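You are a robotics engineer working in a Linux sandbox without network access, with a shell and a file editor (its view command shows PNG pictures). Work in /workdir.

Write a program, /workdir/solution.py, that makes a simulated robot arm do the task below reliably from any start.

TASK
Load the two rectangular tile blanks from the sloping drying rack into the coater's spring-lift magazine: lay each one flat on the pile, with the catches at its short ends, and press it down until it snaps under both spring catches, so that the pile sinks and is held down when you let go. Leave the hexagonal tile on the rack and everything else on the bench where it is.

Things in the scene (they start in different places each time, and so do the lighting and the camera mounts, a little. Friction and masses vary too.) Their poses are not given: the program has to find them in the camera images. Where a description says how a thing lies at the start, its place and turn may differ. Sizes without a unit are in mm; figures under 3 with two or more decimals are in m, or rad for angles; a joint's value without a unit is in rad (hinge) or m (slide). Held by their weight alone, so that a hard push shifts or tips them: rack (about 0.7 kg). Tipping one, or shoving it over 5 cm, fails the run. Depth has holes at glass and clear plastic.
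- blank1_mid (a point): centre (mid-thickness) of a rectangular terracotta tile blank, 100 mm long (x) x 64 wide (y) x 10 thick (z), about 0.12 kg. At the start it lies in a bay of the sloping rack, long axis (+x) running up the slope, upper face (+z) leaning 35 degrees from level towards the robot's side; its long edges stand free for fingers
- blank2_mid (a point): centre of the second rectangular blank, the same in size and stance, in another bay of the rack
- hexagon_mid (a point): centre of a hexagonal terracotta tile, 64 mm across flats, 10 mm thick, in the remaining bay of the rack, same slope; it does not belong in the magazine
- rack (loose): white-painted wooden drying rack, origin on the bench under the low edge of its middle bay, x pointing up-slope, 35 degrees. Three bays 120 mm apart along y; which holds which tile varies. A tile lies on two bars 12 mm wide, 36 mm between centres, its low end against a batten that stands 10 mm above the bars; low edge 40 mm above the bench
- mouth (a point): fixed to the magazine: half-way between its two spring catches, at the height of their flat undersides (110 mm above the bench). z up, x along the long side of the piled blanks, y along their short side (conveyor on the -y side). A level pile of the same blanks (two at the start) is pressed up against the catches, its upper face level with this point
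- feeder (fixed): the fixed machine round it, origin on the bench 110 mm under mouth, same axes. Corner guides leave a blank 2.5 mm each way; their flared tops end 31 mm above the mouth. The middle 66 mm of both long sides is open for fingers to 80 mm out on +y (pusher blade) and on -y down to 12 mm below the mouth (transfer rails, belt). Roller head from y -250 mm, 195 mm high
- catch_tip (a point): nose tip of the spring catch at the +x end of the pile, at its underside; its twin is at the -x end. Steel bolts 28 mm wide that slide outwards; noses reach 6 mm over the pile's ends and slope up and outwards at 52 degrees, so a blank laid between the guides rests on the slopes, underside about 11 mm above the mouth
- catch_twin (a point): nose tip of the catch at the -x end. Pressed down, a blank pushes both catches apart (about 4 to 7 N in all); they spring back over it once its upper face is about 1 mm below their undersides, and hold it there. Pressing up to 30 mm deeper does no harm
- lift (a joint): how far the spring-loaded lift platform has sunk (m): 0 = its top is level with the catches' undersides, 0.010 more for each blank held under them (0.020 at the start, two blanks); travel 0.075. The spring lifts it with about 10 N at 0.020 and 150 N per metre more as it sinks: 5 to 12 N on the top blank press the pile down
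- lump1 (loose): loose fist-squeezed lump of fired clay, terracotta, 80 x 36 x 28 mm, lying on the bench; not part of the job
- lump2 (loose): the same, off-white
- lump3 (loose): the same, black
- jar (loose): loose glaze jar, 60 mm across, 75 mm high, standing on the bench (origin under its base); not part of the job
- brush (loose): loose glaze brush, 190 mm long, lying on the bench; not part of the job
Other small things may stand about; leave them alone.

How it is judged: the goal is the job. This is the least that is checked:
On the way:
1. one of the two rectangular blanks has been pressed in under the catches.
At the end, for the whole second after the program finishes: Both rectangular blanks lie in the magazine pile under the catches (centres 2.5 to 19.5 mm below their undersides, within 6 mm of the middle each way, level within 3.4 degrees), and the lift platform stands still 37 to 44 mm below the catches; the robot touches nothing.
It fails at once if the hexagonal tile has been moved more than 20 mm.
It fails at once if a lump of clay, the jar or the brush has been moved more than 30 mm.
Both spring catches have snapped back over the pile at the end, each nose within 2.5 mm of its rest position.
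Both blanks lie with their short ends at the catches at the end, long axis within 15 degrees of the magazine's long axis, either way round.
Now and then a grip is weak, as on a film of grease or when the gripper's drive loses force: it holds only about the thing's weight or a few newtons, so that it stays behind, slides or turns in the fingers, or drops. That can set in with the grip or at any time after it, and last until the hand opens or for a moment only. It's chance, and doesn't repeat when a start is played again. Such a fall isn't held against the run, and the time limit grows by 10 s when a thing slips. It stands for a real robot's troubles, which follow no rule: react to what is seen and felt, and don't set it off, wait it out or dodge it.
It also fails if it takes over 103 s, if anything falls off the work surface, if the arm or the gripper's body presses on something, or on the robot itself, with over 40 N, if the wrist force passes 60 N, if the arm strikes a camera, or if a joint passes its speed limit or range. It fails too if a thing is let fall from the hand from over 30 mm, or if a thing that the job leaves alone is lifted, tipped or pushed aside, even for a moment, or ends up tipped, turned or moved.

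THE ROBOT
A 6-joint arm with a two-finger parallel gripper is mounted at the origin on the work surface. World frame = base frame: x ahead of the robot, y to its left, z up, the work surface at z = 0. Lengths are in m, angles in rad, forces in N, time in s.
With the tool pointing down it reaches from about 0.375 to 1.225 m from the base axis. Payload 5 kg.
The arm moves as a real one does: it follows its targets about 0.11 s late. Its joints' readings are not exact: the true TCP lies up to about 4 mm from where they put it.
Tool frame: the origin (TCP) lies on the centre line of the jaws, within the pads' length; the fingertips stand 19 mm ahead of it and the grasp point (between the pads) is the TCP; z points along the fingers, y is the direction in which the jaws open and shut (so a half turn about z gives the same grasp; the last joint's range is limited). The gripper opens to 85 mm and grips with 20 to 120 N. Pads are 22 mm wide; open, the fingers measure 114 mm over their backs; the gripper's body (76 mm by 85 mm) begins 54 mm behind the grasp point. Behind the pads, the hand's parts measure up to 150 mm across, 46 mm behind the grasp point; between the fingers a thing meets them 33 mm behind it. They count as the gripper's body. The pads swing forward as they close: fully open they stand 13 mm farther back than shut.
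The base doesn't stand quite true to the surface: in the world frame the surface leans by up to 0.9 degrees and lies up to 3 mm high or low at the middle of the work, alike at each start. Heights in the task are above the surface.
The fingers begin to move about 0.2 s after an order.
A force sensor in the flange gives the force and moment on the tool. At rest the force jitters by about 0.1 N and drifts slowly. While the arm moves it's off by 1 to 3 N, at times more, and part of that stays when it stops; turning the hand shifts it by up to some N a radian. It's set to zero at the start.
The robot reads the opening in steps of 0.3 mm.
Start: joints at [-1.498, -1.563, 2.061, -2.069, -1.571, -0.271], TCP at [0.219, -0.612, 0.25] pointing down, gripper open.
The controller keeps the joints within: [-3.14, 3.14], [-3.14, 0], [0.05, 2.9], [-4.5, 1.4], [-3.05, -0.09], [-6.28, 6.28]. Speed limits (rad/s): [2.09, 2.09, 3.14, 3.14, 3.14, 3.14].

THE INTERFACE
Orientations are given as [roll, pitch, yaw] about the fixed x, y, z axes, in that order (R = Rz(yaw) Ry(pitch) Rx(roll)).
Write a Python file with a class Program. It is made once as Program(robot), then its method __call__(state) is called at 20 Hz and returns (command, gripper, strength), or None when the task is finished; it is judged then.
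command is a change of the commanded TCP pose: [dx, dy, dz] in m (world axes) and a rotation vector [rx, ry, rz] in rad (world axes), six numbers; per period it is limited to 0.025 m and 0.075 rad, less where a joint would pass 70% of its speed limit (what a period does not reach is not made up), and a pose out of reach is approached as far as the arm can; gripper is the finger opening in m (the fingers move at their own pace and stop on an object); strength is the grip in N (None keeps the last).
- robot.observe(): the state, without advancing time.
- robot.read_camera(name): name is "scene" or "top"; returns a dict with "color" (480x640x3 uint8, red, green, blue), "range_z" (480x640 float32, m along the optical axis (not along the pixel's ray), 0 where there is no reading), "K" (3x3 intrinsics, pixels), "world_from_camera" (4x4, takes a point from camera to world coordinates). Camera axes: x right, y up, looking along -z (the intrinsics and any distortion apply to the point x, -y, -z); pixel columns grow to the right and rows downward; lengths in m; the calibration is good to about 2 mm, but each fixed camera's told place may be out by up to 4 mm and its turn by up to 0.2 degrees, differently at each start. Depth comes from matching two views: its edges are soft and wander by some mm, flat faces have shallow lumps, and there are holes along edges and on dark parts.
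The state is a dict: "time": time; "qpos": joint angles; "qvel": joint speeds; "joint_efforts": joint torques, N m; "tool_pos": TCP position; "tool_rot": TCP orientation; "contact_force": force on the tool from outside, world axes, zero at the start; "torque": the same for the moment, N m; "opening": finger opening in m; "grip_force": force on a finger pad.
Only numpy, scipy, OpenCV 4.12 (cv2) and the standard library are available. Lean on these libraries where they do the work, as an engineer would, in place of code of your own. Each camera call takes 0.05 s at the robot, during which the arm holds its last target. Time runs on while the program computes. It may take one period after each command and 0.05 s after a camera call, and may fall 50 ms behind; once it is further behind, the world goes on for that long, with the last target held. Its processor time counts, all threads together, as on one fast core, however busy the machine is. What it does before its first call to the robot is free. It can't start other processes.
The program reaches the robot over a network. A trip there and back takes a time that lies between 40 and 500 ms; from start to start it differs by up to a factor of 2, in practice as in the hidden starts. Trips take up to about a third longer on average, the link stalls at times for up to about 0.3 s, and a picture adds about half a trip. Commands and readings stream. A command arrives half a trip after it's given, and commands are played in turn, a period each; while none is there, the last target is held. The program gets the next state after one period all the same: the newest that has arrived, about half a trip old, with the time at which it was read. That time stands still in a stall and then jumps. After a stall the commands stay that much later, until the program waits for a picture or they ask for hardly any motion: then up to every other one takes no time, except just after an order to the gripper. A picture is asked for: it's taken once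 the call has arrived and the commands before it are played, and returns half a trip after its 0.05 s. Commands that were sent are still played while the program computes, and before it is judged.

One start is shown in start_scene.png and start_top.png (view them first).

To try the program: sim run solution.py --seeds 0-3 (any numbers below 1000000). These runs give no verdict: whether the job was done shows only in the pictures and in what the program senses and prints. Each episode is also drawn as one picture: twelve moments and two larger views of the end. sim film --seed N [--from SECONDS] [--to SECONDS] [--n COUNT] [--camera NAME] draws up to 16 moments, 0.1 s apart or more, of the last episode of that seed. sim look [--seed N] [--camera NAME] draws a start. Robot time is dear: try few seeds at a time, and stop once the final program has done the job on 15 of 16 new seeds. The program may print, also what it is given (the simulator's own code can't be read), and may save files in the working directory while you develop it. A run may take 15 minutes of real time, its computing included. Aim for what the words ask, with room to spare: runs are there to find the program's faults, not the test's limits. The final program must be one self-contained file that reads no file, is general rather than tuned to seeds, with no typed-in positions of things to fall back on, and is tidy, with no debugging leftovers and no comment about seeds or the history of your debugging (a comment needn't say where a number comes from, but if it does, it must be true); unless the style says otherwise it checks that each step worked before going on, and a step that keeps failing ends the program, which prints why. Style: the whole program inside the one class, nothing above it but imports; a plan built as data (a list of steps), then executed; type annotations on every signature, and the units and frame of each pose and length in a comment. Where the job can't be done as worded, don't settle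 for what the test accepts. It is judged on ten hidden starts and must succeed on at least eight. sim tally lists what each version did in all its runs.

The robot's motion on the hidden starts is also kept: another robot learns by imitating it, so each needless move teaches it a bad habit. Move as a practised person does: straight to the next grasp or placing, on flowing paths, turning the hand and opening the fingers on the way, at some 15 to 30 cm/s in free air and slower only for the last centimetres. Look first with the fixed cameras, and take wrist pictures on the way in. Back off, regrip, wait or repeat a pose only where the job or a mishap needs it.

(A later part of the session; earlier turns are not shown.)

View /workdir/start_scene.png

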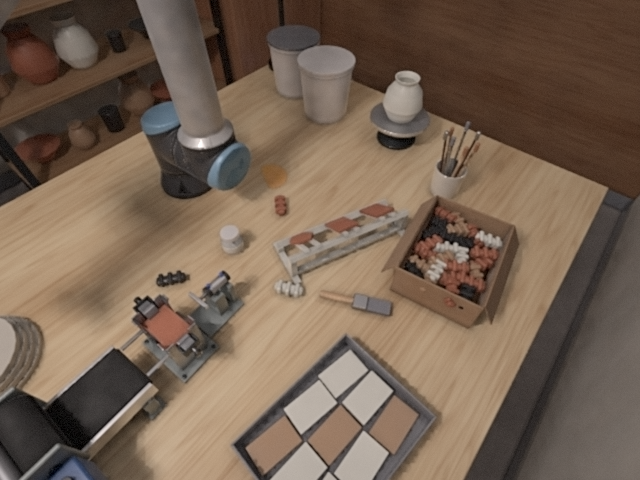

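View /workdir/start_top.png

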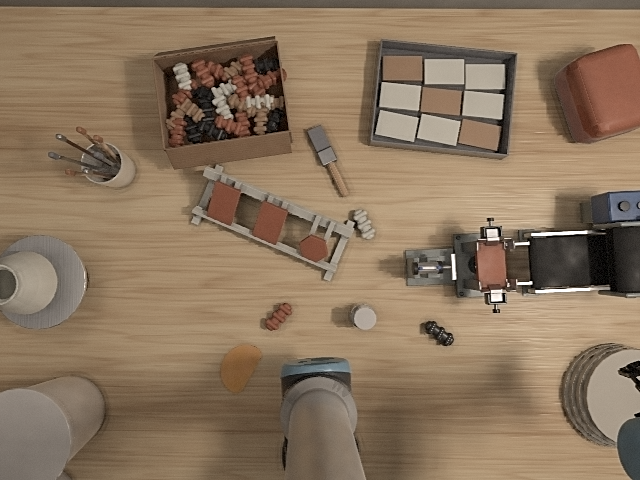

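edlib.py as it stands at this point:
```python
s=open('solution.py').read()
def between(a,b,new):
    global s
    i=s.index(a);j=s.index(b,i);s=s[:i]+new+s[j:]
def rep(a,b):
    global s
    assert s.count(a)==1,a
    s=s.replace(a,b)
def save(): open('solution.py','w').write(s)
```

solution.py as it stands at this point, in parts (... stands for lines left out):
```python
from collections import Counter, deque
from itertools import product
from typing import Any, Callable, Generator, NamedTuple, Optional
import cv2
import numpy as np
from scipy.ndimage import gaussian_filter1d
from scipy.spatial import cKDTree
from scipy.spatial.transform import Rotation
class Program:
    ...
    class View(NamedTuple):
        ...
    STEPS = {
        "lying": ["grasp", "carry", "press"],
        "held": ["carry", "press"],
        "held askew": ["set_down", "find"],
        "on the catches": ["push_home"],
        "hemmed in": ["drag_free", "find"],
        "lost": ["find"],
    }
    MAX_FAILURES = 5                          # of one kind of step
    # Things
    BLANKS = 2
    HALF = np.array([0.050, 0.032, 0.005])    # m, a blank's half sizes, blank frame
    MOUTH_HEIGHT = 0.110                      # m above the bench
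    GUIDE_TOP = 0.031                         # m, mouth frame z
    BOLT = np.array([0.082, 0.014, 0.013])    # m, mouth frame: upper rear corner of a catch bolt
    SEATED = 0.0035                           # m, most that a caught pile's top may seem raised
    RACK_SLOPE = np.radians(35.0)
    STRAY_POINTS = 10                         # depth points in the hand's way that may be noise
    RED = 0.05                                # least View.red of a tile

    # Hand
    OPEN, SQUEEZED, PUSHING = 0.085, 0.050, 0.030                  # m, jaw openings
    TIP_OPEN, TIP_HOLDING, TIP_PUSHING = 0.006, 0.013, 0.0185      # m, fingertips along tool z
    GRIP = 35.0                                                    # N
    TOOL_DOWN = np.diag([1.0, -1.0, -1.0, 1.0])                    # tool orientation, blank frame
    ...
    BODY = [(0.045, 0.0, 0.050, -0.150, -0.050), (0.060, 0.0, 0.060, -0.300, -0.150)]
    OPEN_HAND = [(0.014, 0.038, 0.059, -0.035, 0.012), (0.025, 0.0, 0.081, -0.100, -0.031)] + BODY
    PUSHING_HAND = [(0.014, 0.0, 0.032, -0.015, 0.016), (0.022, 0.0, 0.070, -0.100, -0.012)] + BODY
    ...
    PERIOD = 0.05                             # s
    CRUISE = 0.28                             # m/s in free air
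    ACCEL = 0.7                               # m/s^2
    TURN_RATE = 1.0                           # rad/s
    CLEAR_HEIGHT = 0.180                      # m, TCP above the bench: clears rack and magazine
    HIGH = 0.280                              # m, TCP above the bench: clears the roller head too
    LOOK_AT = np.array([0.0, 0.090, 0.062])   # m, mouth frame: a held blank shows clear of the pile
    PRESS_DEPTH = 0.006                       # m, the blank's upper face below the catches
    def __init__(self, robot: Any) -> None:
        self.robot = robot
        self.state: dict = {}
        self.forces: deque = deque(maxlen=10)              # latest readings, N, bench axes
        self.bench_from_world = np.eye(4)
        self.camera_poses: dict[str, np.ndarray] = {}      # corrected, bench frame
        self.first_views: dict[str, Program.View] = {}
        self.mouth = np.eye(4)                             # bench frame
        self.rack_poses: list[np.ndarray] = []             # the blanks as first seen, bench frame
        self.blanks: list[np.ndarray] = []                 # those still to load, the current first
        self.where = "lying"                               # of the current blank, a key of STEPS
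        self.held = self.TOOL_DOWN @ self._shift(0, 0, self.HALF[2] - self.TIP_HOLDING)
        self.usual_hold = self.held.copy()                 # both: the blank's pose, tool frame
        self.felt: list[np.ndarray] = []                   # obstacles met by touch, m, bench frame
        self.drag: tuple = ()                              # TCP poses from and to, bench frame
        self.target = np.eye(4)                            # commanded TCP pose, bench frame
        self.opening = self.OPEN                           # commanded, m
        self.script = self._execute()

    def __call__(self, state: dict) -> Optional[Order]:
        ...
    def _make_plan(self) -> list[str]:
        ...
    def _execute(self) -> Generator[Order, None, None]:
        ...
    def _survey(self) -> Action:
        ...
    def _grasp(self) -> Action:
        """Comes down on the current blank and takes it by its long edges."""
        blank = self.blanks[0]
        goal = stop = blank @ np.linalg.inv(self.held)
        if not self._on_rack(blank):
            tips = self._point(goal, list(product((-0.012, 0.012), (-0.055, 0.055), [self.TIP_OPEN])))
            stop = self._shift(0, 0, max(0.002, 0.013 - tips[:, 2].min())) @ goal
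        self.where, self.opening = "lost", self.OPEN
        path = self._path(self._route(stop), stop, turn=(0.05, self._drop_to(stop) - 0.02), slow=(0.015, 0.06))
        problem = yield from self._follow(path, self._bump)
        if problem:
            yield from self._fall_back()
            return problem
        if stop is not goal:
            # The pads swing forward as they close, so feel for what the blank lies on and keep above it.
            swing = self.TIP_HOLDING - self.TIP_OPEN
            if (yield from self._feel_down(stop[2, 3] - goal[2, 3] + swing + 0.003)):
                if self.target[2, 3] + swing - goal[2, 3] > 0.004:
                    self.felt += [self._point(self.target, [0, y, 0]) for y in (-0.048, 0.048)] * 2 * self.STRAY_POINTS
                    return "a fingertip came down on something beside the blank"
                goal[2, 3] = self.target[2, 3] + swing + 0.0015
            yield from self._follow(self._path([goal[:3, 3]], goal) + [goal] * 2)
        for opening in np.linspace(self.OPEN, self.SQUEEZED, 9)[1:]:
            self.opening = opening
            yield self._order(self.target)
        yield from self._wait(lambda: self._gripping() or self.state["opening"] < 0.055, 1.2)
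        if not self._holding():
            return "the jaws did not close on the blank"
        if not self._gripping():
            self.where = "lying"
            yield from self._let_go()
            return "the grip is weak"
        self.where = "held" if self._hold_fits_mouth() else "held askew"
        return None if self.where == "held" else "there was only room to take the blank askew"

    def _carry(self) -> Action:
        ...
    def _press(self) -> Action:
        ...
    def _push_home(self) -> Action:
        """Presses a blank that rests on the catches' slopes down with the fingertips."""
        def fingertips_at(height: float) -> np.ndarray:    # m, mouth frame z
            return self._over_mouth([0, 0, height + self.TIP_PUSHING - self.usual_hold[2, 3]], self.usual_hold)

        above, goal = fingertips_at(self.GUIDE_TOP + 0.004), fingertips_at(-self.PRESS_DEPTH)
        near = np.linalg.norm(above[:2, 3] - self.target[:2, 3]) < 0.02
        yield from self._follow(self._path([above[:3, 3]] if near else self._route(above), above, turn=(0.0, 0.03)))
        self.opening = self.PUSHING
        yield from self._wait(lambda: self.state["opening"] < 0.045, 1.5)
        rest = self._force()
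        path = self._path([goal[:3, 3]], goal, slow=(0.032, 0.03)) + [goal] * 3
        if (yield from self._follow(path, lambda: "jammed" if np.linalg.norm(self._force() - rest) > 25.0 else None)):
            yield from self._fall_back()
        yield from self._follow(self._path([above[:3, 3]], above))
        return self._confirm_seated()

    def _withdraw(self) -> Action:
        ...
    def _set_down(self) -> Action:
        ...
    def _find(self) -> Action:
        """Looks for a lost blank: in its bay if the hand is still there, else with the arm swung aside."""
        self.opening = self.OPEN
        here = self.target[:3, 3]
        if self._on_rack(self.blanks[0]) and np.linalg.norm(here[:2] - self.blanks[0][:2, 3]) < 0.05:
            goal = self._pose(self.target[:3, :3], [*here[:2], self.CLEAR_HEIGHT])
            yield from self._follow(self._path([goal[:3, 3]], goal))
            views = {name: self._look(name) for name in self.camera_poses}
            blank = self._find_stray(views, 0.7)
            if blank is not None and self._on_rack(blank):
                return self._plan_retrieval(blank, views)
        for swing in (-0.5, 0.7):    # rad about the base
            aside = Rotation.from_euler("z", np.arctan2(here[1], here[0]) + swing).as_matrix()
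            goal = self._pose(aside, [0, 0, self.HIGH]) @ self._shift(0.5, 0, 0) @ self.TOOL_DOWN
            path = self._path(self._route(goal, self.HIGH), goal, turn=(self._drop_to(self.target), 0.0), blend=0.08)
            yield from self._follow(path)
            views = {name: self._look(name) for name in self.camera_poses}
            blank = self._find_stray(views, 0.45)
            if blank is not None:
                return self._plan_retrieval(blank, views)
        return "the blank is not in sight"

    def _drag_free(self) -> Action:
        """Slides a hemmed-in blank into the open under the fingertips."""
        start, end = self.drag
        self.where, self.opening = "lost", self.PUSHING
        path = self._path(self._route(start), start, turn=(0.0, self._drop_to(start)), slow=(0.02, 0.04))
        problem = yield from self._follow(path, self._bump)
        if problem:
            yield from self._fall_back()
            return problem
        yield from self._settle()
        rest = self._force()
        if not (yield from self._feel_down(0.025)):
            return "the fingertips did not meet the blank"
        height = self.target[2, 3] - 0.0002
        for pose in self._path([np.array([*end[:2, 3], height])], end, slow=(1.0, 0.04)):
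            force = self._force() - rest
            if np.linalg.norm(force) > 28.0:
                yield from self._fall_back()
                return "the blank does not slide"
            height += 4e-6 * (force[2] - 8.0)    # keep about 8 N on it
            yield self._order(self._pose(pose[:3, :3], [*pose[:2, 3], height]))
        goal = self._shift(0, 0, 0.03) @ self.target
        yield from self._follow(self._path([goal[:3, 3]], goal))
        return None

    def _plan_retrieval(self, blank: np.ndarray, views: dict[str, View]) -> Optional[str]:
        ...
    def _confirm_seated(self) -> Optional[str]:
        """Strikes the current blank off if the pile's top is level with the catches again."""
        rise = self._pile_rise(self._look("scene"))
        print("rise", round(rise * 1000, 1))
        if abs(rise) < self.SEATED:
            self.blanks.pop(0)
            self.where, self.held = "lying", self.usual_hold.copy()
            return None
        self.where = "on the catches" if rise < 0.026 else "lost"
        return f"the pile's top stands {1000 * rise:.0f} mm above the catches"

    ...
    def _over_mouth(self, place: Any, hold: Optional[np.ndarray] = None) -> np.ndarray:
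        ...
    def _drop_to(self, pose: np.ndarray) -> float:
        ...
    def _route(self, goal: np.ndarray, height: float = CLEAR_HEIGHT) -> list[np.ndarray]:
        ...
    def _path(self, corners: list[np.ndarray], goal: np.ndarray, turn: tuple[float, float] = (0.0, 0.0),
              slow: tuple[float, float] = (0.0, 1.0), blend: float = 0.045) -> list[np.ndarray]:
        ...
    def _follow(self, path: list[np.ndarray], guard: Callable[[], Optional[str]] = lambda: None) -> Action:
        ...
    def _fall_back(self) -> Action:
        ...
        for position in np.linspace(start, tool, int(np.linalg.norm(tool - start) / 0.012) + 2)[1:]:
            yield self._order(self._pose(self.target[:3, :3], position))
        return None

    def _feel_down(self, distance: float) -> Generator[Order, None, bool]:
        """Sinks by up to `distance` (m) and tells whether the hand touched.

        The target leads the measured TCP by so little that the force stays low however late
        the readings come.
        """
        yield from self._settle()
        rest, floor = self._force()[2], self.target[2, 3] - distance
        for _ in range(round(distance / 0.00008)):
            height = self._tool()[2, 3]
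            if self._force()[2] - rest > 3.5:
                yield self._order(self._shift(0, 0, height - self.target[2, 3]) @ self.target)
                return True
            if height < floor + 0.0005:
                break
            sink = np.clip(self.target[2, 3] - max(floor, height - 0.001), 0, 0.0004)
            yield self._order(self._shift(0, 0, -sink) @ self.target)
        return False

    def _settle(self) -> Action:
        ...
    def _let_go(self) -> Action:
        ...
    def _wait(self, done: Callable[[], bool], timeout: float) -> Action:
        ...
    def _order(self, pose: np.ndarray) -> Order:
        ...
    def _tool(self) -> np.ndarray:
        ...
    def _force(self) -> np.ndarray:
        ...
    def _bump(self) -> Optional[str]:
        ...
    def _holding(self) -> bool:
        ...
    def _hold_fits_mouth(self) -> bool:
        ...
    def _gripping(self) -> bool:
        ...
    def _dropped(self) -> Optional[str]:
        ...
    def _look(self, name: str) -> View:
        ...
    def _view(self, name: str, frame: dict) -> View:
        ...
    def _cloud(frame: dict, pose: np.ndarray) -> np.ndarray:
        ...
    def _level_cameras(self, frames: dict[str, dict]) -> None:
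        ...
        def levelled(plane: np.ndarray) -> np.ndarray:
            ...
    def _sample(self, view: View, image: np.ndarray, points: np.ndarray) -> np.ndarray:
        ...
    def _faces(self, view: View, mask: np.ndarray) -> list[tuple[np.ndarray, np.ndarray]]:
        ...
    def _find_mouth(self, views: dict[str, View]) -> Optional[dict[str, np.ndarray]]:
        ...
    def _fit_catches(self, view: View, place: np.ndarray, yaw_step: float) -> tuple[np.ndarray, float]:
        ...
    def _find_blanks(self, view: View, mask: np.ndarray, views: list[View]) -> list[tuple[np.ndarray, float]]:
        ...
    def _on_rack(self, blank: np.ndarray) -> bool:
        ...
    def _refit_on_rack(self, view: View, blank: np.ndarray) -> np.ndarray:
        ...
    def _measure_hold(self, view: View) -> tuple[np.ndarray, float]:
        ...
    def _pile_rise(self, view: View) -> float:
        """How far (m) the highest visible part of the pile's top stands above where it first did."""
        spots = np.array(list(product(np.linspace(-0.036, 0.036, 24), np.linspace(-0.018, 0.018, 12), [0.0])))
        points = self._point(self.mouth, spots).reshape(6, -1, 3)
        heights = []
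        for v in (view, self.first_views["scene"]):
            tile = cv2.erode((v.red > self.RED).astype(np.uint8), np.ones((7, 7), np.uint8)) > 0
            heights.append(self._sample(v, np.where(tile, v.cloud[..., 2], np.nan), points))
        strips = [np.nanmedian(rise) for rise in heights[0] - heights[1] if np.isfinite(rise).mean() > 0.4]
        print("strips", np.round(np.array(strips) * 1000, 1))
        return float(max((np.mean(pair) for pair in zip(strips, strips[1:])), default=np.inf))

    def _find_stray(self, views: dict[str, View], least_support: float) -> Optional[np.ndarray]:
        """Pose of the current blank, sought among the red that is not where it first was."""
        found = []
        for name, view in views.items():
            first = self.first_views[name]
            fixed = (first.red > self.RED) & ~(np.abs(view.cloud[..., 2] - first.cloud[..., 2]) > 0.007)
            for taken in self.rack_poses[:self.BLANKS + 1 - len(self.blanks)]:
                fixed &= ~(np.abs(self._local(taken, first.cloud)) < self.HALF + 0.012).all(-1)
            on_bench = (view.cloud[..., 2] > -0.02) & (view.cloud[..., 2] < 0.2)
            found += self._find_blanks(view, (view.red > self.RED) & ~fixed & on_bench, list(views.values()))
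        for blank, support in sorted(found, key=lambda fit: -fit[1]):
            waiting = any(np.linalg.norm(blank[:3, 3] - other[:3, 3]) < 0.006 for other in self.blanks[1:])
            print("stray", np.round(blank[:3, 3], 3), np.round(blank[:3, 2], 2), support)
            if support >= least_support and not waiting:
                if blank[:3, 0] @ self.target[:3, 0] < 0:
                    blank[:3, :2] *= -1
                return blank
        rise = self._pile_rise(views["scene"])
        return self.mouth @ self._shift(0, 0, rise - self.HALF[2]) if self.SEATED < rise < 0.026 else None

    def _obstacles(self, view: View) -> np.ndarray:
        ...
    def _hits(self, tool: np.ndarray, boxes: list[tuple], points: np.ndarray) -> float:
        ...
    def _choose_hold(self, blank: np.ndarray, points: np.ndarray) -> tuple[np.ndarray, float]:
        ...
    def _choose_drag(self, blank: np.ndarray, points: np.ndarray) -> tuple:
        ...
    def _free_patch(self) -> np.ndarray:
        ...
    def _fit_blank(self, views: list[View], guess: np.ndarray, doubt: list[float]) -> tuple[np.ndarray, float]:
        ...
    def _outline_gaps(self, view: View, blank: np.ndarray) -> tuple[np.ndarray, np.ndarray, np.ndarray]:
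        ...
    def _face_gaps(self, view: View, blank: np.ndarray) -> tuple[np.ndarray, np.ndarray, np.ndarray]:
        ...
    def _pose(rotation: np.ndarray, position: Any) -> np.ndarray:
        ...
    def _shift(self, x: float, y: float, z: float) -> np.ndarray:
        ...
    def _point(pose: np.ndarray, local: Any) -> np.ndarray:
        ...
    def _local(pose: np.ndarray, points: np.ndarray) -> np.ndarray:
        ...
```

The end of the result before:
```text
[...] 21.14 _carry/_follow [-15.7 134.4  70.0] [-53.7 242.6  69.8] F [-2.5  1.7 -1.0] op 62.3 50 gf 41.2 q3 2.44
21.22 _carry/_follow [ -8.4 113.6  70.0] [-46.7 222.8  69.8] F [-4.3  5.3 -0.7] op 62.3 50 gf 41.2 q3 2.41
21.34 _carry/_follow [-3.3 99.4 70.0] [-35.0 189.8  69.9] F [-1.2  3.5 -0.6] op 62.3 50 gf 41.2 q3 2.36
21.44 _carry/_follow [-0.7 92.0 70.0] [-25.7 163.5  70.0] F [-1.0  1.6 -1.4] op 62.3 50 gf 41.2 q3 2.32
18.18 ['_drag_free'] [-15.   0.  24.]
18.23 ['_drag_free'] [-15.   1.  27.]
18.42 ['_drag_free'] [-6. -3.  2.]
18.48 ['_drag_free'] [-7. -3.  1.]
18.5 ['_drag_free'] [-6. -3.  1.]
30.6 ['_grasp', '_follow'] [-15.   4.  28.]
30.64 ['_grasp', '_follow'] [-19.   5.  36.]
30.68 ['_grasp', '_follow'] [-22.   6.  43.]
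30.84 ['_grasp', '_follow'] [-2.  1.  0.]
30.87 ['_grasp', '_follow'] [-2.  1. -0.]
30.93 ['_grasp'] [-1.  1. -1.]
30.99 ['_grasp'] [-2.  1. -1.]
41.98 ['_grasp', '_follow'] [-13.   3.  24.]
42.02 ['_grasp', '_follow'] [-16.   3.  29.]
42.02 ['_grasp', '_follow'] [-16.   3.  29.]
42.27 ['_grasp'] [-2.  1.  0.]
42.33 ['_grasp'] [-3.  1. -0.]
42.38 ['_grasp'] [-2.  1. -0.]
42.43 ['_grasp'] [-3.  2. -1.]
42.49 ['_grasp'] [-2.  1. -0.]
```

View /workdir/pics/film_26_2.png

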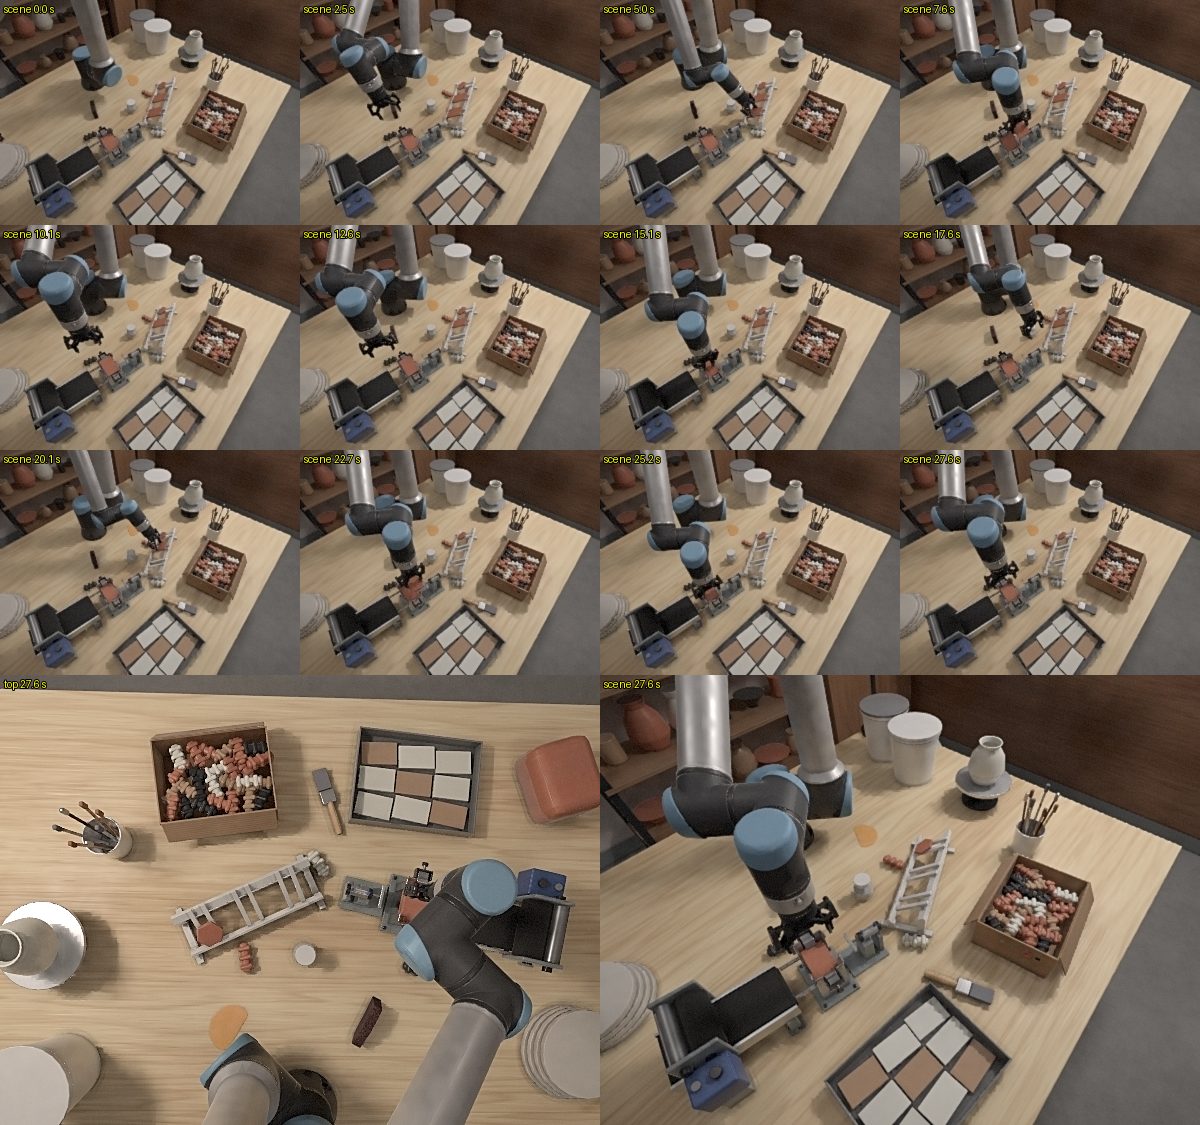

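```bash
cd /workdir; cat > ed.py <<'E'
from edlib import *
import re,edlib
between("        goal = stop = blank @","        self.where, self.opening = \"lost\", self.OPEN",'''        goal = stop = blank @ np.linalg.inv(self.held)    # TCP poses: to close at, and to come down to
        if not self._on_rack(blank):
            goal = self._shift(0, 0, 0.0015) @ goal
            tips = self._point(goal, list(product((-0.012, 0.012), (-0.055, 0.055), [self.TIP_OPEN])))
            stop = self._shift(0, 0, max(0.001, 0.013 - tips[:, 2].min())) @ goal
''')
between("        if stop is not goal:","        for opening in np.linspace",'''        if stop is not goal:
            # The pads swing forward as they close, so first feel whether there is room for that below.
            swing = self.TIP_HOLDING - self.TIP_OPEN
            if (yield from self._feel_down(stop[2, 3] - goal[2, 3] + swing + 0.001)):
                rise = self.target[2, 3] + swing + 0.001 - goal[2, 3]
                if rise > 0.004:
                    fingertips = [self._point(self.target, [0, y, 0]) for y in (-0.048, 0.048)]
                    self.felt += fingertips * 2 * self.STRAY_POINTS    # too many to pass for noise
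                    return "a fingertip came down on something beside the blank"
                goal = self._shift(0, 0, rise) @ goal
            yield from self._follow(self._path([goal[:3, 3]], goal) + [goal] * 2)
''')
rep("> 3.5:\n                yield self._order(self._shift(0, 0, height - self.target[2, 3])","> 2.5:\n                yield self._order(self._shift(0, 0, height + 0.0005 - self.target[2, 3])")
rep('and tells whether the hand touched.\n','and tells whether the hand touched; if so it ends 0.5 mm higher.\n')
rep("        The target leads the measured TCP by so little that the force stays low however late\n        the readings come.","        The target leads the measured TCP by 1 mm at most, so late readings cannot drive it far in.")
rep("self.target[2, 3] - 0.0002","self.target[2, 3] - 0.0006")
rep("4e-6","6e-6")
rep('''        yield from self._follow(self._path([above[:3, 3]], above))
        return self._confirm''','''        self.opening = self.OPEN
        clear = self._shift(0, 0, self._drop_to(above)) @ above
        yield from self._follow(self._path([clear[:3, 3]], clear) + [clear] * 2)
        return self._confirm''')
rep("default=np.inf))","default=np.nan))")
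rep('stands above where it first did."""','stands above where it first did.\n\n        NaN if too little of it shows.\n        """')
rep('''        self.where = "on the catches" if rise < 0.026 else "lost"
''','''        self.where = "lost" if rise > self.ON_SLOPES else "on the catches"
        if np.isnan(rise):
            return "the pile's top is hidden"
''')
rep("self.SEATED < rise < 0.026","self.SEATED < rise < self.ON_SLOPES")
rep("    RACK_SLOPE =","    ON_SLOPES = 0.026                         # m, the same for a blank resting on the catches\n    RACK_SLOPE =")
edlib.s=re.sub(r'\n +print\("(held|give|rise|pitch|strips|stray|retrieval)".*','',edlib.s)
save()
E
python3 ed.py; cat solution.py; awk 'length>120' solution.py
```

```text
from collections import Counter, deque
from itertools import product
from typing import Any, Callable, Generator, NamedTuple, Optional

import cv2
import numpy as np
from scipy.ndimage import gaussian_filter1d
from scipy.spatial import cKDTree
from scipy.spatial.transform import Rotation


class Program:
    """Loads the rectangular blanks from the drying rack into the spring-lift magazine.

    Units are m, rad, N and s. A pose is a 4x4 matrix. Unless a comment says otherwise, poses
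    and points are in the bench frame: the world frame, levelled so that the bench is z = 0.
    Blank frame: origin at its centre, x along its length, z out of its upper face.
    Mouth frame: origin between the catches at their undersides, z up, +y to the pusher.
    """

    Order = tuple[np.ndarray, float, float]           # pose change (world), opening, grip
    Action = Generator[Order, None, Optional[str]]    # returns None, or what went wrong

    class View(NamedTuple):
        K: np.ndarray        # intrinsics, pixels
        pose: np.ndarray     # camera pose, bench frame
        cloud: np.ndarray    # point per pixel, m, bench frame; NaN without a reading
        chroma: np.ndarray   # terracotta signal, grey levels; mixes linearly across an edge
        red: np.ndarray      # the same over brightness: about 0.09 on a tile, 0 on wood and steel
        light: np.ndarray    # log brightness

    # The steps that load a blank, by where it is
    STEPS = {
        "lying": ["grasp", "carry", "press"],
        "held": ["carry", "press"],
        "held askew": ["set_down", "find"],
        "on the catches": ["push_home"],
        "hemmed in": ["drag_free", "find"],
        "lost": ["find"],
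    }
    MAX_FAILURES = 5                          # of one kind of step

    # Things
    BLANKS = 2
    HALF = np.array([0.050, 0.032, 0.005])    # m, a blank's half sizes, blank frame
    MOUTH_HEIGHT = 0.110                      # m above the bench
    GUIDE_TOP = 0.031                         # m, mouth frame z
    BOLT = np.array([0.082, 0.014, 0.013])    # m, mouth frame: upper rear corner of a catch bolt
    SEATED = 0.0035                           # m, most that a caught pile's top may seem raised
    ON_SLOPES = 0.026                         # m, the same for a blank resting on the catches
    RACK_SLOPE = np.radians(35.0)
    STRAY_POINTS = 10                         # depth points in the hand's way that may be noise
    RED = 0.05                                # least View.red of a tile

    # Hand
    OPEN, SQUEEZED, PUSHING = 0.085, 0.050, 0.030                  # m, jaw openings
    TIP_OPEN, TIP_HOLDING, TIP_PUSHING = 0.006, 0.013, 0.0185      # m, fingertips along tool z
    GRIP = 35.0                                                    # N
    TOOL_DOWN = np.diag([1.0, -1.0, -1.0, 1.0])                    # tool orientation, blank frame
    # Boxes round the hand, m, tool frame: greatest |x|, least and greatest |y|, least and greatest z
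    BODY = [(0.045, 0.0, 0.050, -0.150, -0.050), (0.060, 0.0, 0.060, -0.300, -0.150)]
    OPEN_HAND = [(0.014, 0.038, 0.059, -0.035, 0.012), (0.025, 0.0, 0.081, -0.100, -0.031)] + BODY
    PUSHING_HAND = [(0.014, 0.0, 0.032, -0.015, 0.016), (0.022, 0.0, 0.070, -0.100, -0.012)] + BODY

    # Motion
    PERIOD = 0.05                             # s
    CRUISE = 0.28                             # m/s in free air
    ACCEL = 0.7                               # m/s^2
    TURN_RATE = 1.0                           # rad/s
    CLEAR_HEIGHT = 0.180                      # m, TCP above the bench: clears rack and magazine
    HIGH = 0.280                              # m, TCP above the bench: clears the roller head too
    LOOK_AT = np.array([0.0, 0.090, 0.062])   # m, mouth frame: a held blank shows clear of the pile
    PRESS_DEPTH = 0.006                       # m, the blank's upper face below the catches

    def __init__(self, robot: Any) -> None:
        self.robot = robot
        self.state: dict = {}
        self.forces: deque = deque(maxlen=10)              # latest readings, N, bench axes
        self.bench_from_world = np.eye(4)
        self.camera_poses: dict[str, np.ndarray] = {}      # corrected, bench frame
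        self.first_views: dict[str, Program.View] = {}
        self.mouth = np.eye(4)                             # bench frame
        self.rack_poses: list[np.ndarray] = []             # the blanks as first seen, bench frame
        self.blanks: list[np.ndarray] = []                 # those still to load, the current first
        self.where = "lying"                               # of the current blank, a key of STEPS
        self.held = self.TOOL_DOWN @ self._shift(0, 0, self.HALF[2] - self.TIP_HOLDING)
        self.usual_hold = self.held.copy()                 # both: the blank's pose, tool frame
        self.felt: list[np.ndarray] = []                   # obstacles met by touch, m, bench frame
        self.drag: tuple = ()                              # TCP poses from and to, bench frame
        self.target = np.eye(4)                            # commanded TCP pose, bench frame
        self.opening = self.OPEN                           # commanded, m
        self.script = self._execute()

    def __call__(self, state: dict) -> Optional[Order]:
        self.state = state
        self.forces.append(self._force())
        return next(self.script, None)

    # ------------------------------------------------------------------ plan

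    def _make_plan(self) -> list[str]:
        """The steps from the present state of things to the end of the job."""
        if not self.first_views:
            return ["survey"]
        return self.STEPS[self.where] + self.STEPS["lying"] * (len(self.blanks) - 1) + ["withdraw"]

    def _execute(self) -> Generator[Order, None, None]:
        """Runs the plan, and makes it anew after a search or a failed step."""
        failures: Counter = Counter()
        plan = self._make_plan()
        while plan:
            step = plan.pop(0)
            problem = yield from getattr(self, "_" + step)()
            if problem:
                print(f"{self.state['time']:.1f} s, {step}: {problem}")
                failures[step] += 1
                if failures[step] >= self.MAX_FAILURES:
                    print(f"Giving up: '{step}' keeps failing.")
                    return
            if problem or step in ("survey", "find"):
                plan = self._make_plan()
        print("Both blanks are held under the catches.")

    # ------------------------------------------------------------------ steps

    def _survey(self) -> Action:
        """Aligns the cameras on the bench and the catches, and finds the blanks on the rack."""
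        frames = {name: self.robot.read_camera(name) for name in ("top", "scene")}
        self._level_cameras(frames)
        self.target = self._tool()
        yield self._order(self.target)
        views = {name: self._view(name, frame) for name, frame in frames.items()}
        mouths = self._find_mouth(views)
        if mouths is None:
            return "the magazine's catches are not in sight"
        self.mouth = self._pose(mouths["top"][:3, :3], np.mean([m[:3, 3] for m in mouths.values()], 0))
        for name, mouth in mouths.items():
            shift = self.mouth[:3, 3] - mouth[:3, 3]
            self.camera_poses[name][:3, 3] += shift
            views[name].cloud[:] += shift

        top = views["top"]
        rack_high = (top.cloud[..., 2] > 0.04) & (top.cloud[..., 2] < 0.12)
        found = self._find_blanks(top, (top.red > self.RED) & rack_high, [top])
        found = [blank for blank, support in found if support > 0.6 and self._on_rack(blank)]
        if len(found) < self.BLANKS:
            return f"only {len(found)} rectangular blanks are seen on the rack"
        self.rack_poses = sorted((self._refit_on_rack(top, blank) for blank in found[:self.BLANKS]),
                                 key=lambda blank: np.linalg.norm(blank[:3, 3] - self.mouth[:3, 3]))
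        self.blanks = list(self.rack_poses)
        if self._local(self.mouth, self.blanks[0][:3, 3])[1] < 0:
            self.mouth[:3, :2] *= -1
        self.first_views = views
        return None

    def _grasp(self) -> Action:
        """Comes down on the current blank and takes it by its long edges."""
        blank = self.blanks[0]
        goal = stop = blank @ np.linalg.inv(self.held)    # TCP poses: to close at, and to come down to
        if not self._on_rack(blank):
            goal = self._shift(0, 0, 0.0015) @ goal
            tips = self._point(goal, list(product((-0.012, 0.012), (-0.055, 0.055), [self.TIP_OPEN])))
            stop = self._shift(0, 0, max(0.001, 0.013 - tips[:, 2].min())) @ goal
        self.where, self.opening = "lost", self.OPEN
        path = self._path(self._route(stop), stop, turn=(0.05, self._drop_to(stop) - 0.02), slow=(0.015, 0.06))
        problem = yield from self._follow(path, self._bump)
        if problem:
            yield from self._fall_back()
            return problem
        if stop is not goal:
            # The pads swing forward as they close, so first feel whether there is room for that below.
            swing = self.TIP_HOLDING - self.TIP_OPEN
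            if (yield from self._feel_down(stop[2, 3] - goal[2, 3] + swing + 0.001)):
                rise = self.target[2, 3] + swing + 0.001 - goal[2, 3]
                if rise > 0.004:
                    fingertips = [self._point(self.target, [0, y, 0]) for y in (-0.048, 0.048)]
                    self.felt += fingertips * 2 * self.STRAY_POINTS    # too many to pass for noise
                    return "a fingertip came down on something beside the blank"
                goal = self._shift(0, 0, rise) @ goal
            yield from self._follow(self._path([goal[:3, 3]], goal) + [goal] * 2)
        for opening in np.linspace(self.OPEN, self.SQUEEZED, 9)[1:]:
            self.opening = opening
            yield self._order(self.target)
        yield from self._wait(lambda: self._gripping() or self.state["opening"] < 0.055, 1.2)
        if not self._holding():
            return "the jaws did not close on the blank"
        if not self._gripping():
            self.where = "lying"
            yield from self._let_go()
            return "the grip is weak"
        self.where = "held" if self._hold_fits_mouth() else "held askew"
        return None if self.where == "held" else "there was only room to take the blank askew"

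    def _carry(self) -> Action:
        """Carries the blank to the magazine's side and measures how it sits in the hand."""
        goal = self._over_mouth(self.LOOK_AT)
        path = self._path(self._route(goal), goal, turn=(self._drop_to(self.target) - 0.06, 0.0))
        yield from self._follow(path + [goal] * 2, self._dropped)
        view = self._look("scene") if self._holding() else None
        if not self._holding():
            self.where = "lost"
            return self._dropped()
        self.held, support = self._measure_hold(view)
        if support < 0.25 or not self._hold_fits_mouth():
            self.where = "held askew"
            return "the blank sits askew in the fingers"
        return None

    def _press(self) -> Action:
        """Lowers the blank between the guides, presses it under the catches and lets go."""
        entry = self._over_mouth([0, 0, self.LOOK_AT[2]])
        goal = self._over_mouth([0, 0, -self.HALF[2] - self.PRESS_DEPTH])
        path = self._path([entry[:3, 3], goal[:3, 3]], goal, turn=(0.0, 0.06), slow=(0.049, 0.035), blend=0.02)
        rest, give = self._force(), np.zeros(2)    # give: sideways, m, bench axes
        for pose in path + [goal] * 2:
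            tool, force = self._tool(), self._force() - rest
            underside = self._local(self.mouth, (tool @ self.held)[:3, 3])[2] - self.HALF[2]    # m, mouth frame z
            problem = self._dropped() or ("the blank jammed" if np.linalg.norm(force) > 30.0 else None)
            if problem:
                yield from self._fall_back()
                if self._holding() and underside > self.GUIDE_TOP - 0.010:
                    return problem
                if underside > -0.004:
                    self.where = "lost"
                    return problem
                break
            if underside < self.GUIDE_TOP and np.linalg.norm(force[:2]) > 4.0:
                give += 0.7 * (tool[:2, 3] - goal[:2, 3] - give)    # go where the guides push the hand
            yield self._order(self._shift(*give, 0) @ pose)
        yield from self._let_go()
        return self._confirm_seated()

    def _push_home(self) -> Action:
        """Presses a blank that rests on the catches' slopes down with the fingertips."""
        def fingertips_at(height: float) -> np.ndarray:    # m, mouth frame z
            return self._over_mouth([0, 0, height + self.TIP_PUSHING - self.usual_hold[2, 3]], self.usual_hold)

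        above, goal = fingertips_at(self.GUIDE_TOP + 0.004), fingertips_at(-self.PRESS_DEPTH)
        near = np.linalg.norm(above[:2, 3] - self.target[:2, 3]) < 0.02
        yield from self._follow(self._path([above[:3, 3]] if near else self._route(above), above, turn=(0.0, 0.03)))
        self.opening = self.PUSHING
        yield from self._wait(lambda: self.state["opening"] < 0.045, 1.5)
        rest = self._force()
        path = self._path([goal[:3, 3]], goal, slow=(0.032, 0.03)) + [goal] * 3
        if (yield from self._follow(path, lambda: "jammed" if np.linalg.norm(self._force() - rest) > 25.0 else None)):
            yield from self._fall_back()
        self.opening = self.OPEN
        clear = self._shift(0, 0, self._drop_to(above)) @ above
        yield from self._follow(self._path([clear[:3, 3]], clear) + [clear] * 2)
        return self._confirm_seated()

    def _withdraw(self) -> Action:
        """Lifts the hand clear and checks the whole top of the pile."""
        goal = self._pose(self.target[:3, :3], [*self.target[:2, 3], self.MOUTH_HEIGHT + 0.11])
        yield from self._follow(self._path([goal[:3, 3]], goal))
        self.blanks = [self.mouth]
        return self._confirm_seated()

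    def _set_down(self) -> Action:
        """Lays a badly held blank on a free patch of bench, to take it anew."""
        blank = self.target @ self.held
        level = Rotation.align_vectors([[0, 0, 1]], [blank[:3, 2]])[0].as_rotvec()
        level *= min(1.0, 0.7 / (np.linalg.norm(level) + 1e-9))
        turn = Rotation.from_rotvec(level).as_matrix() @ self.target[:3, :3]
        underside = np.array(list(product((-1, 1), (-1, 1), [-1]))) * self.HALF
        lowest = (self._point(self.held, underside) @ turn.T)[:, 2].min()
        goal = self._pose(turn, [*self._free_patch(), 0.016 - lowest])
        path = self._path(self._route(goal, self.HIGH), goal, turn=(0.1, 0.1), slow=(0.05, 0.03))
        final = 30    # periods: the slow last stretch
        yield from self._follow(path[:-final], self._dropped)
        if self._holding():
            if (yield from self._follow(path[-final:], self._bump)):
< truncated lines 273-627 >
...nue
                turned = face @ self._pose(Rotation.from_euler("z", spin).as_matrix(), [0, 0, -self.HALF[2]])
                for x, y in product(*[(-m, m) if m > 0.004 else (0,) for m in missing]):
                    fits.append(self._fit_blank(views, turned @ self._shift(x, y, 0), [0.01] * 3 + [0.1] * 3))
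            found += sorted(fits, key=lambda fit: -fit[1])[:1]
        return sorted(found, key=lambda fit: -fit[1])

    def _on_rack(self, blank: np.ndarray) -> bool:
        """Whether a blank lies as in a bay of the rack: on the slope, its centre 73 mm up."""
        slope = np.arcsin(abs(blank[2, 0]))
        return abs(slope - self.RACK_SLOPE) < 0.15 and abs(blank[2, 1]) < 0.12 and abs(blank[2, 3] - 0.073) < 0.008

    def _refit_on_rack(self, view: View, blank: np.ndarray) -> np.ndarray:
        """Refits a blank with the rack's known slope; its x then points up the slope."""
        upslope = blank[:3, 0] * np.sign(blank[2, 0])
        turn = Rotation.from_euler("yz", [-self.RACK_SLOPE, np.arctan2(upslope[1], upslope[0])]).as_matrix()
        return self._fit_blank([view], self._pose(turn, blank[:3, 3]), [0.01] * 3 + [0.002, 0.002, 0.05])[0]

    def _measure_hold(self, view: View) -> tuple[np.ndarray, float]:
        """Pose of the held blank in the tool frame, and its support. The pads fix all but its pitch."""
        tool = self._tool()
        fits = [self._fit_blank([view], tool @ self.held, [0.008, 0.006, 0.008, 0.002, 0.3, 0.002])]
        if fits[0][1] < 0.3:
            for pitch, slide in product((-0.8, -0.4, 0, 0.4, 0.8), (-0.015, 0, 0.015)):
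                moved = self._pose(Rotation.from_euler("y", pitch).as_matrix(), [slide, 0, 0])
                fits.append(self._fit_blank([view], tool @ self.held @ moved, [0.008, 0.006, 0.008, 0.002, 0.3, 0.002]))
        blank, support = max(fits, key=lambda fit: fit[1])
        if abs(blank[:3, 0] @ tool[:3, 2]) < 0.09:    # a pitch within the depth's noise is taken as none
            square = self._pose((tool @ self.usual_hold)[:3, :3], blank[:3, 3])
            blank, support = self._fit_blank([view], square, [0.008] * 3 + [0.002] * 3)
        return np.linalg.inv(tool) @ blank, support

    def _pile_rise(self, view: View) -> float:
        """How far (m) the highest visible part of the pile's top stands above where it first did.

        NaN if too little of it shows.
        """
        spots = np.array(list(product(np.linspace(-0.036, 0.036, 24), np.linspace(-0.018, 0.018, 12), [0.0])))
        points = self._point(self.mouth, spots).reshape(6, -1, 3)
        heights = []
        for v in (view, self.first_views["scene"]):
            tile = cv2.erode((v.red > self.RED).astype(np.uint8), np.ones((7, 7), np.uint8)) > 0
            heights.append(self._sample(v, np.where(tile, v.cloud[..., 2], np.nan), points))
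        strips = [np.nanmedian(rise) for rise in heights[0] - heights[1] if np.isfinite(rise).mean() > 0.4]
        return float(max((np.mean(pair) for pair in zip(strips, strips[1:])), default=np.nan))

    def _find_stray(self, views: dict[str, View], least_support: float) -> Optional[np.ndarray]:
        """Pose of the current blank, sought among the red that is not where it first was."""
        found = []
        for name, view in views.items():
            first = self.first_views[name]
            fixed = (first.red > self.RED) & ~(np.abs(view.cloud[..., 2] - first.cloud[..., 2]) > 0.007)
            for taken in self.rack_poses[:self.BLANKS + 1 - len(self.blanks)]:
                fixed &= ~(np.abs(self._local(taken, first.cloud)) < self.HALF + 0.012).all(-1)
            on_bench = (view.cloud[..., 2] > -0.02) & (view.cloud[..., 2] < 0.2)
            found += self._find_blanks(view, (view.red > self.RED) & ~fixed & on_bench, list(views.values()))
        for blank, support in sorted(found, key=lambda fit: -fit[1]):
            waiting = any(np.linalg.norm(blank[:3, 3] - other[:3, 3]) < 0.006 for other in self.blanks[1:])
            if support >= least_support and not waiting:
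                if blank[:3, 0] @ self.target[:3, 0] < 0:
                    blank[:3, :2] *= -1
                return blank
        rise = self._pile_rise(views["scene"])
        return self.mouth @ self._shift(0, 0, rise - self.HALF[2]) if self.SEATED < rise < self.ON_SLOPES else None

    def _obstacles(self, view: View) -> np.ndarray:
        """Points (m, bench frame) of all that stands on the bench."""
        height = np.nan_to_num(view.cloud[..., 2])
        # Soft depth edges seen at a slant trail points through free space; those lie far apart.
        apart = cv2.morphologyEx(np.nan_to_num(view.cloud), cv2.MORPH_GRADIENT, np.ones((3, 3), np.uint8))
        return view.cloud[(cv2.medianBlur(height, 5) > 0.007) & (height > 0.007) & (apart[..., :2].max(-1) < 0.014)]

    def _hits(self, tool: np.ndarray, boxes: list[tuple], points: np.ndarray) -> float:
        """How many of `points` the hand meets on its way down to `tool`; infinite if it cannot go there."""
        corners = [(x * box[0], y * box[2], box[4]) for box in boxes[1:] for x, y in product((-1, 1), repeat=2)]
        wrist = self._point(tool, [0, 0, -0.27])
        if tool[2, 2] > -0.6 or np.linalg.norm(wrist[:2]) < 0.33 or self._point(tool, corners)[:, 2].min() < 0.006:
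            return np.inf
        near = points[np.linalg.norm(points[:, :2] - tool[:2, 3], axis=1) < 0.09 + np.linalg.norm(wrist[:2] - tool[:2, 3])]
        x, y, z = self._local(tool, near[:, None] - np.outer([0, 0.02, 0.05], [0, 0, 1])).T
        met = [(np.abs(x) <= wide) & (np.abs(y) >= inner) & (np.abs(y) <= outer) & (z >= back) & (z <= front)
               for wide, inner, outer, back, front in boxes]
        return float(np.any(met, axis=(0, 1)).sum())

    def _choose_hold(self, blank: np.ndarray, points: np.ndarray) -> tuple[np.ndarray, float]:
        """The hold (blank's pose, tool frame) that best avoids `points` and stays near the usual, and its hits."""
        # Slide (m along the blank) and pitch (rad about the jaws' axis), priced in hits
        options = sorted((500 * abs(slide) + 25 * abs(pitch), slide, pitch) for slide, pitch in product(
            (0, -0.008, 0.008, -0.02, 0.02, -0.035, 0.035), (0, -0.15, 0.15, -0.45, 0.45, -0.7, 0.7)))
        best, least = (self.usual_hold, np.inf), np.inf
        for price, slide, pitch in options:
            if price >= least:
                break
            pitched = self._pose(Rotation.from_euler("y", pitch).as_matrix(), [0, 0, 0])
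            hold = self.usual_hold @ pitched @ self._shift(slide, 0, 0)
            hits = self._hits(blank @ np.linalg.inv(hold), self.OPEN_HAND, points)
            if price + hits < least:
                best, least = (hold, hits), price + hits
        return best

    def _choose_drag(self, blank: np.ndarray, points: np.ndarray) -> tuple:
        """TCP poses just above a blank and at the end of the shortest slide that frees it, or ()."""
        yaw = np.arctan2(blank[1, 0], blank[0, 0])
        flat = self._pose(Rotation.from_euler("z", yaw).as_matrix(), [*blank[:2, 3], self.HALF[2]])
        low = self._local(flat, points[points[:, 2] < 0.03])[:, :2]
        low = low[(np.abs(low) > self.HALF[:2]).any(1)]
        # The hand's turn from the blank's axes (rad) and where it presses (m, blank frame), the middle first
        spots = [*product([np.pi / 2], (0, -0.025, 0.025), (0, -0.018, 0.018)), *product([0], (0, -0.035, 0.035), [0])]
        spots.sort(key=lambda spot: np.hypot(*spot[1:]))
        gap = 0.011 + 0.025 * np.linalg.norm(blank[:2, 2])    # m, fingertips above the blank
        starts = [self._pose(Rotation.from_euler("yz", [lean, yaw + spin]).as_matrix(),
                             self._point(blank, [x, y, self.HALF[2]]) + [0, 0, gap])
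                  @ self.TOOL_DOWN @ self._shift(0, 0, -self.TIP_PUSHING)
                  for (spin, x, y), lean in product(spots, (0, -0.3, 0.3))]
        lowered = self._shift(0, 0, -0.009)
        starts = [pose for pose in starts if self._hits(lowered @ pose, self.PUSHING_HAND, points) <= self.STRAY_POINTS]
        for length, heading in product((0.04, 0.06, 0.09, 0.12), np.arange(16) * np.pi / 8):
            slide = length * np.array([np.cos(heading), np.sin(heading)])    # m, blank frame
            swept = np.abs(low - np.linspace(0, slide, 6)[:, None]) < self.HALF[:2]
            moved = flat @ self._shift(*slide, 0)
            if (swept.all(-1).any(0).sum() > 2 * self.STRAY_POINTS
                    or any(self._hits(moved @ self._shift(0, y, 0) @ np.linalg.inv(self.usual_hold), self.OPEN_HAND, points)
                           > self.STRAY_POINTS / 2 for y in (-0.006, 0.006))):
                continue
            way = moved[:3, 3] - flat[:3, 3]
            for start in starts:
                if all(self._hits(self._shift(*share * way) @ lowered @ start, self.PUSHING_HAND, points)
                       <= self.STRAY_POINTS for share in (0.5, 1.0)):
                    return start, self._shift(*way) @ start
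        return ()

    def _free_patch(self) -> np.ndarray:
        """A place (x, y in m, bench frame) near the hand with room for a blank and the open fingers."""
        here = self.target[:2, 3]
        places = here + np.mgrid[-0.3:0.3:0.015, -0.3:0.3:0.015].reshape(2, -1).T
        places = places[np.abs(np.linalg.norm(places, axis=1) - 0.58) < 0.18]
        room = cKDTree(self._obstacles(self.first_views["top"])[::2, :2]).query(places)[0]
        return places[np.argmin(np.linalg.norm(places - here, axis=1) + 20 * np.maximum(0.10 - room, 0))]

    def _fit_blank(self, views: list[View], guess: np.ndarray, doubt: list[float]) -> tuple[np.ndarray, float]:
        """Fits a blank's pose to its outline and its upper face's depth.

        doubt: how far `guess` may be out, along (m) and about (rad) the blank's axes.
        Also returns the share of the outline that the best view confirms.
        """
        change, stiffness = np.zeros(6), np.diag(1 / np.square(doubt))
        for tolerance in (0.006, 0.004, 0.003, 0.002, 0.002):
            blank = guess @ self._pose(Rotation.from_rotvec(change[3:]).as_matrix(), change[:3])
            normal, gradient, support = stiffness.copy(), -stiffness @ change, 0.0
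            for view in views:
                outline, face = self._outline_gaps(view, blank), self._face_gaps(view, blank)
                support = max(support, float(np.mean(np.abs(outline[2]) < 0.0025)))
                for (spots, directions, gaps), noise, scale in ((outline, 0.002, tolerance), (face, 0.008, 0.005)):
                    seen = np.isfinite(gaps)
                    rows = np.c_[directions, np.cross(spots, directions)][seen]
                    weights = 1 / (1 + (gaps[seen] / scale) ** 2) / noise ** 2
                    normal += (rows.T * weights) @ rows
                    gradient += (rows.T * weights) @ gaps[seen]
            change += np.linalg.solve(normal, gradient)
        return guess @ self._pose(Rotation.from_rotvec(change[3:]).as_matrix(), change[:3]), support

    def _outline_gaps(self, view: View, blank: np.ndarray) -> tuple[np.ndarray, np.ndarray, np.ndarray]:
        """Spots on a blank's silhouette, their outward directions (blank frame), and how far
        out (m) the red really ends there; NaN where no edge shows."""
        eye = self._local(blank, view.pose[:3, 3])
        spots, directions = [], []
        for axis, sign in product((0, 1), (-1, 1)):
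            reach = self.HALF[1 - axis] - 0.004
            edge = np.zeros((int(reach / 0.002), 3))
            edge[:, 1 - axis] = np.linspace(-reach, reach, len(edge))
            edge[:, axis] = sign * self.HALF[axis]
            # A side that faces the camera is about half as vivid, which puts its edge half-way down.
            edge[:, 2] = 0.0 if sign * eye[axis] > self.HALF[axis] else self.HALF[2]
            outward = np.cross(edge[0] - eye, np.eye(3)[1 - axis])
            outward *= np.sign(outward @ edge[0]) / np.linalg.norm(outward)
            spots.append(edge)
            directions.append(np.tile(outward, (len(edge), 1)))
        spots, directions = np.vstack(spots), np.vstack(directions)
        offsets, step = np.linspace(-0.013, 0.013, 53, retstep=True)
        points = self._point(blank, spots[:, None] + offsets[:, None] * directions[:, None])
        chroma, red = self._sample(view, view.chroma, points), self._sample(view, view.red, points)
        span = 10    # samples from an edge to the plain colour on either side
        inside, middle, outside = np.s_[:, :-2 * span], np.s_[:, span:-span], np.s_[:, 2 * span:]
        excess = chroma[middle] - (chroma[inside] + chroma[outside]) / 2
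        crossing = (excess[:, :-1] > 0) & (excess[:, 1:] <= 0) & (red[inside][:, 1:] > self.RED)
        drop = np.where(crossing, ((chroma[inside] - chroma[outside]) / np.maximum(chroma[inside], 1))[:, 1:], 0)
        rows, best = np.arange(len(red)), drop.argmax(1)
        before, after = excess[rows, best], excess[rows, best + 1]
        gaps = offsets[span + best] + step * before / np.maximum(before - after, 1e-9)
        return spots, directions, np.where(drop[rows, best] > 0.55, gaps, np.nan)

    def _face_gaps(self, view: View, blank: np.ndarray) -> tuple[np.ndarray, np.ndarray, np.ndarray]:
        """Spots on a blank's upper face, their normals (blank frame), and how far above (m)
        the face they are seen; NaN where there is no terracotta."""
        spots = np.array(list(product(np.linspace(-0.04, 0.04, 17), np.linspace(-0.022, 0.022, 9), self.HALF[2:])))
        points = self._point(blank, spots)[None]
        gaps = self._local(blank, self._sample(view, view.cloud, points)[0])[:, 2] - self.HALF[2]
        red = self._sample(view, view.red, points)[0] > self.RED
        return spots, np.tile([0.0, 0.0, 1.0], (len(spots), 1)), np.where(red, gaps, np.nan)

    # ------------------------------------------------------------------ geometry

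    @staticmethod
    def _pose(rotation: np.ndarray, position: Any) -> np.ndarray:
        pose = np.eye(4)
        pose[:3, :3], pose[:3, 3] = rotation, position
        return pose

    def _shift(self, x: float, y: float, z: float) -> np.ndarray:
        return self._pose(np.eye(3), [x, y, z])

    @staticmethod
    def _point(pose: np.ndarray, local: Any) -> np.ndarray:
        """Points given in the frame `pose`, in the frame that `pose` is given in."""
        return np.asarray(local) @ pose[:3, :3].T + pose[:3, 3]

    @staticmethod
    def _local(pose: np.ndarray, points: np.ndarray) -> np.ndarray:
        """The inverse of `_point`."""
        return (points - pose[:3, 3]) @ pose[:3, :3]
        near = points[np.linalg.norm(points[:, :2] - tool[:2, 3], axis=1) < 0.09 + np.linalg.norm(wrist[:2] - tool[:2, 3])]
                    or any(self._hits(moved @ self._shift(0, y, 0) @ np.linalg.inv(self.usual_hold), self.OPEN_HAND, points)
```

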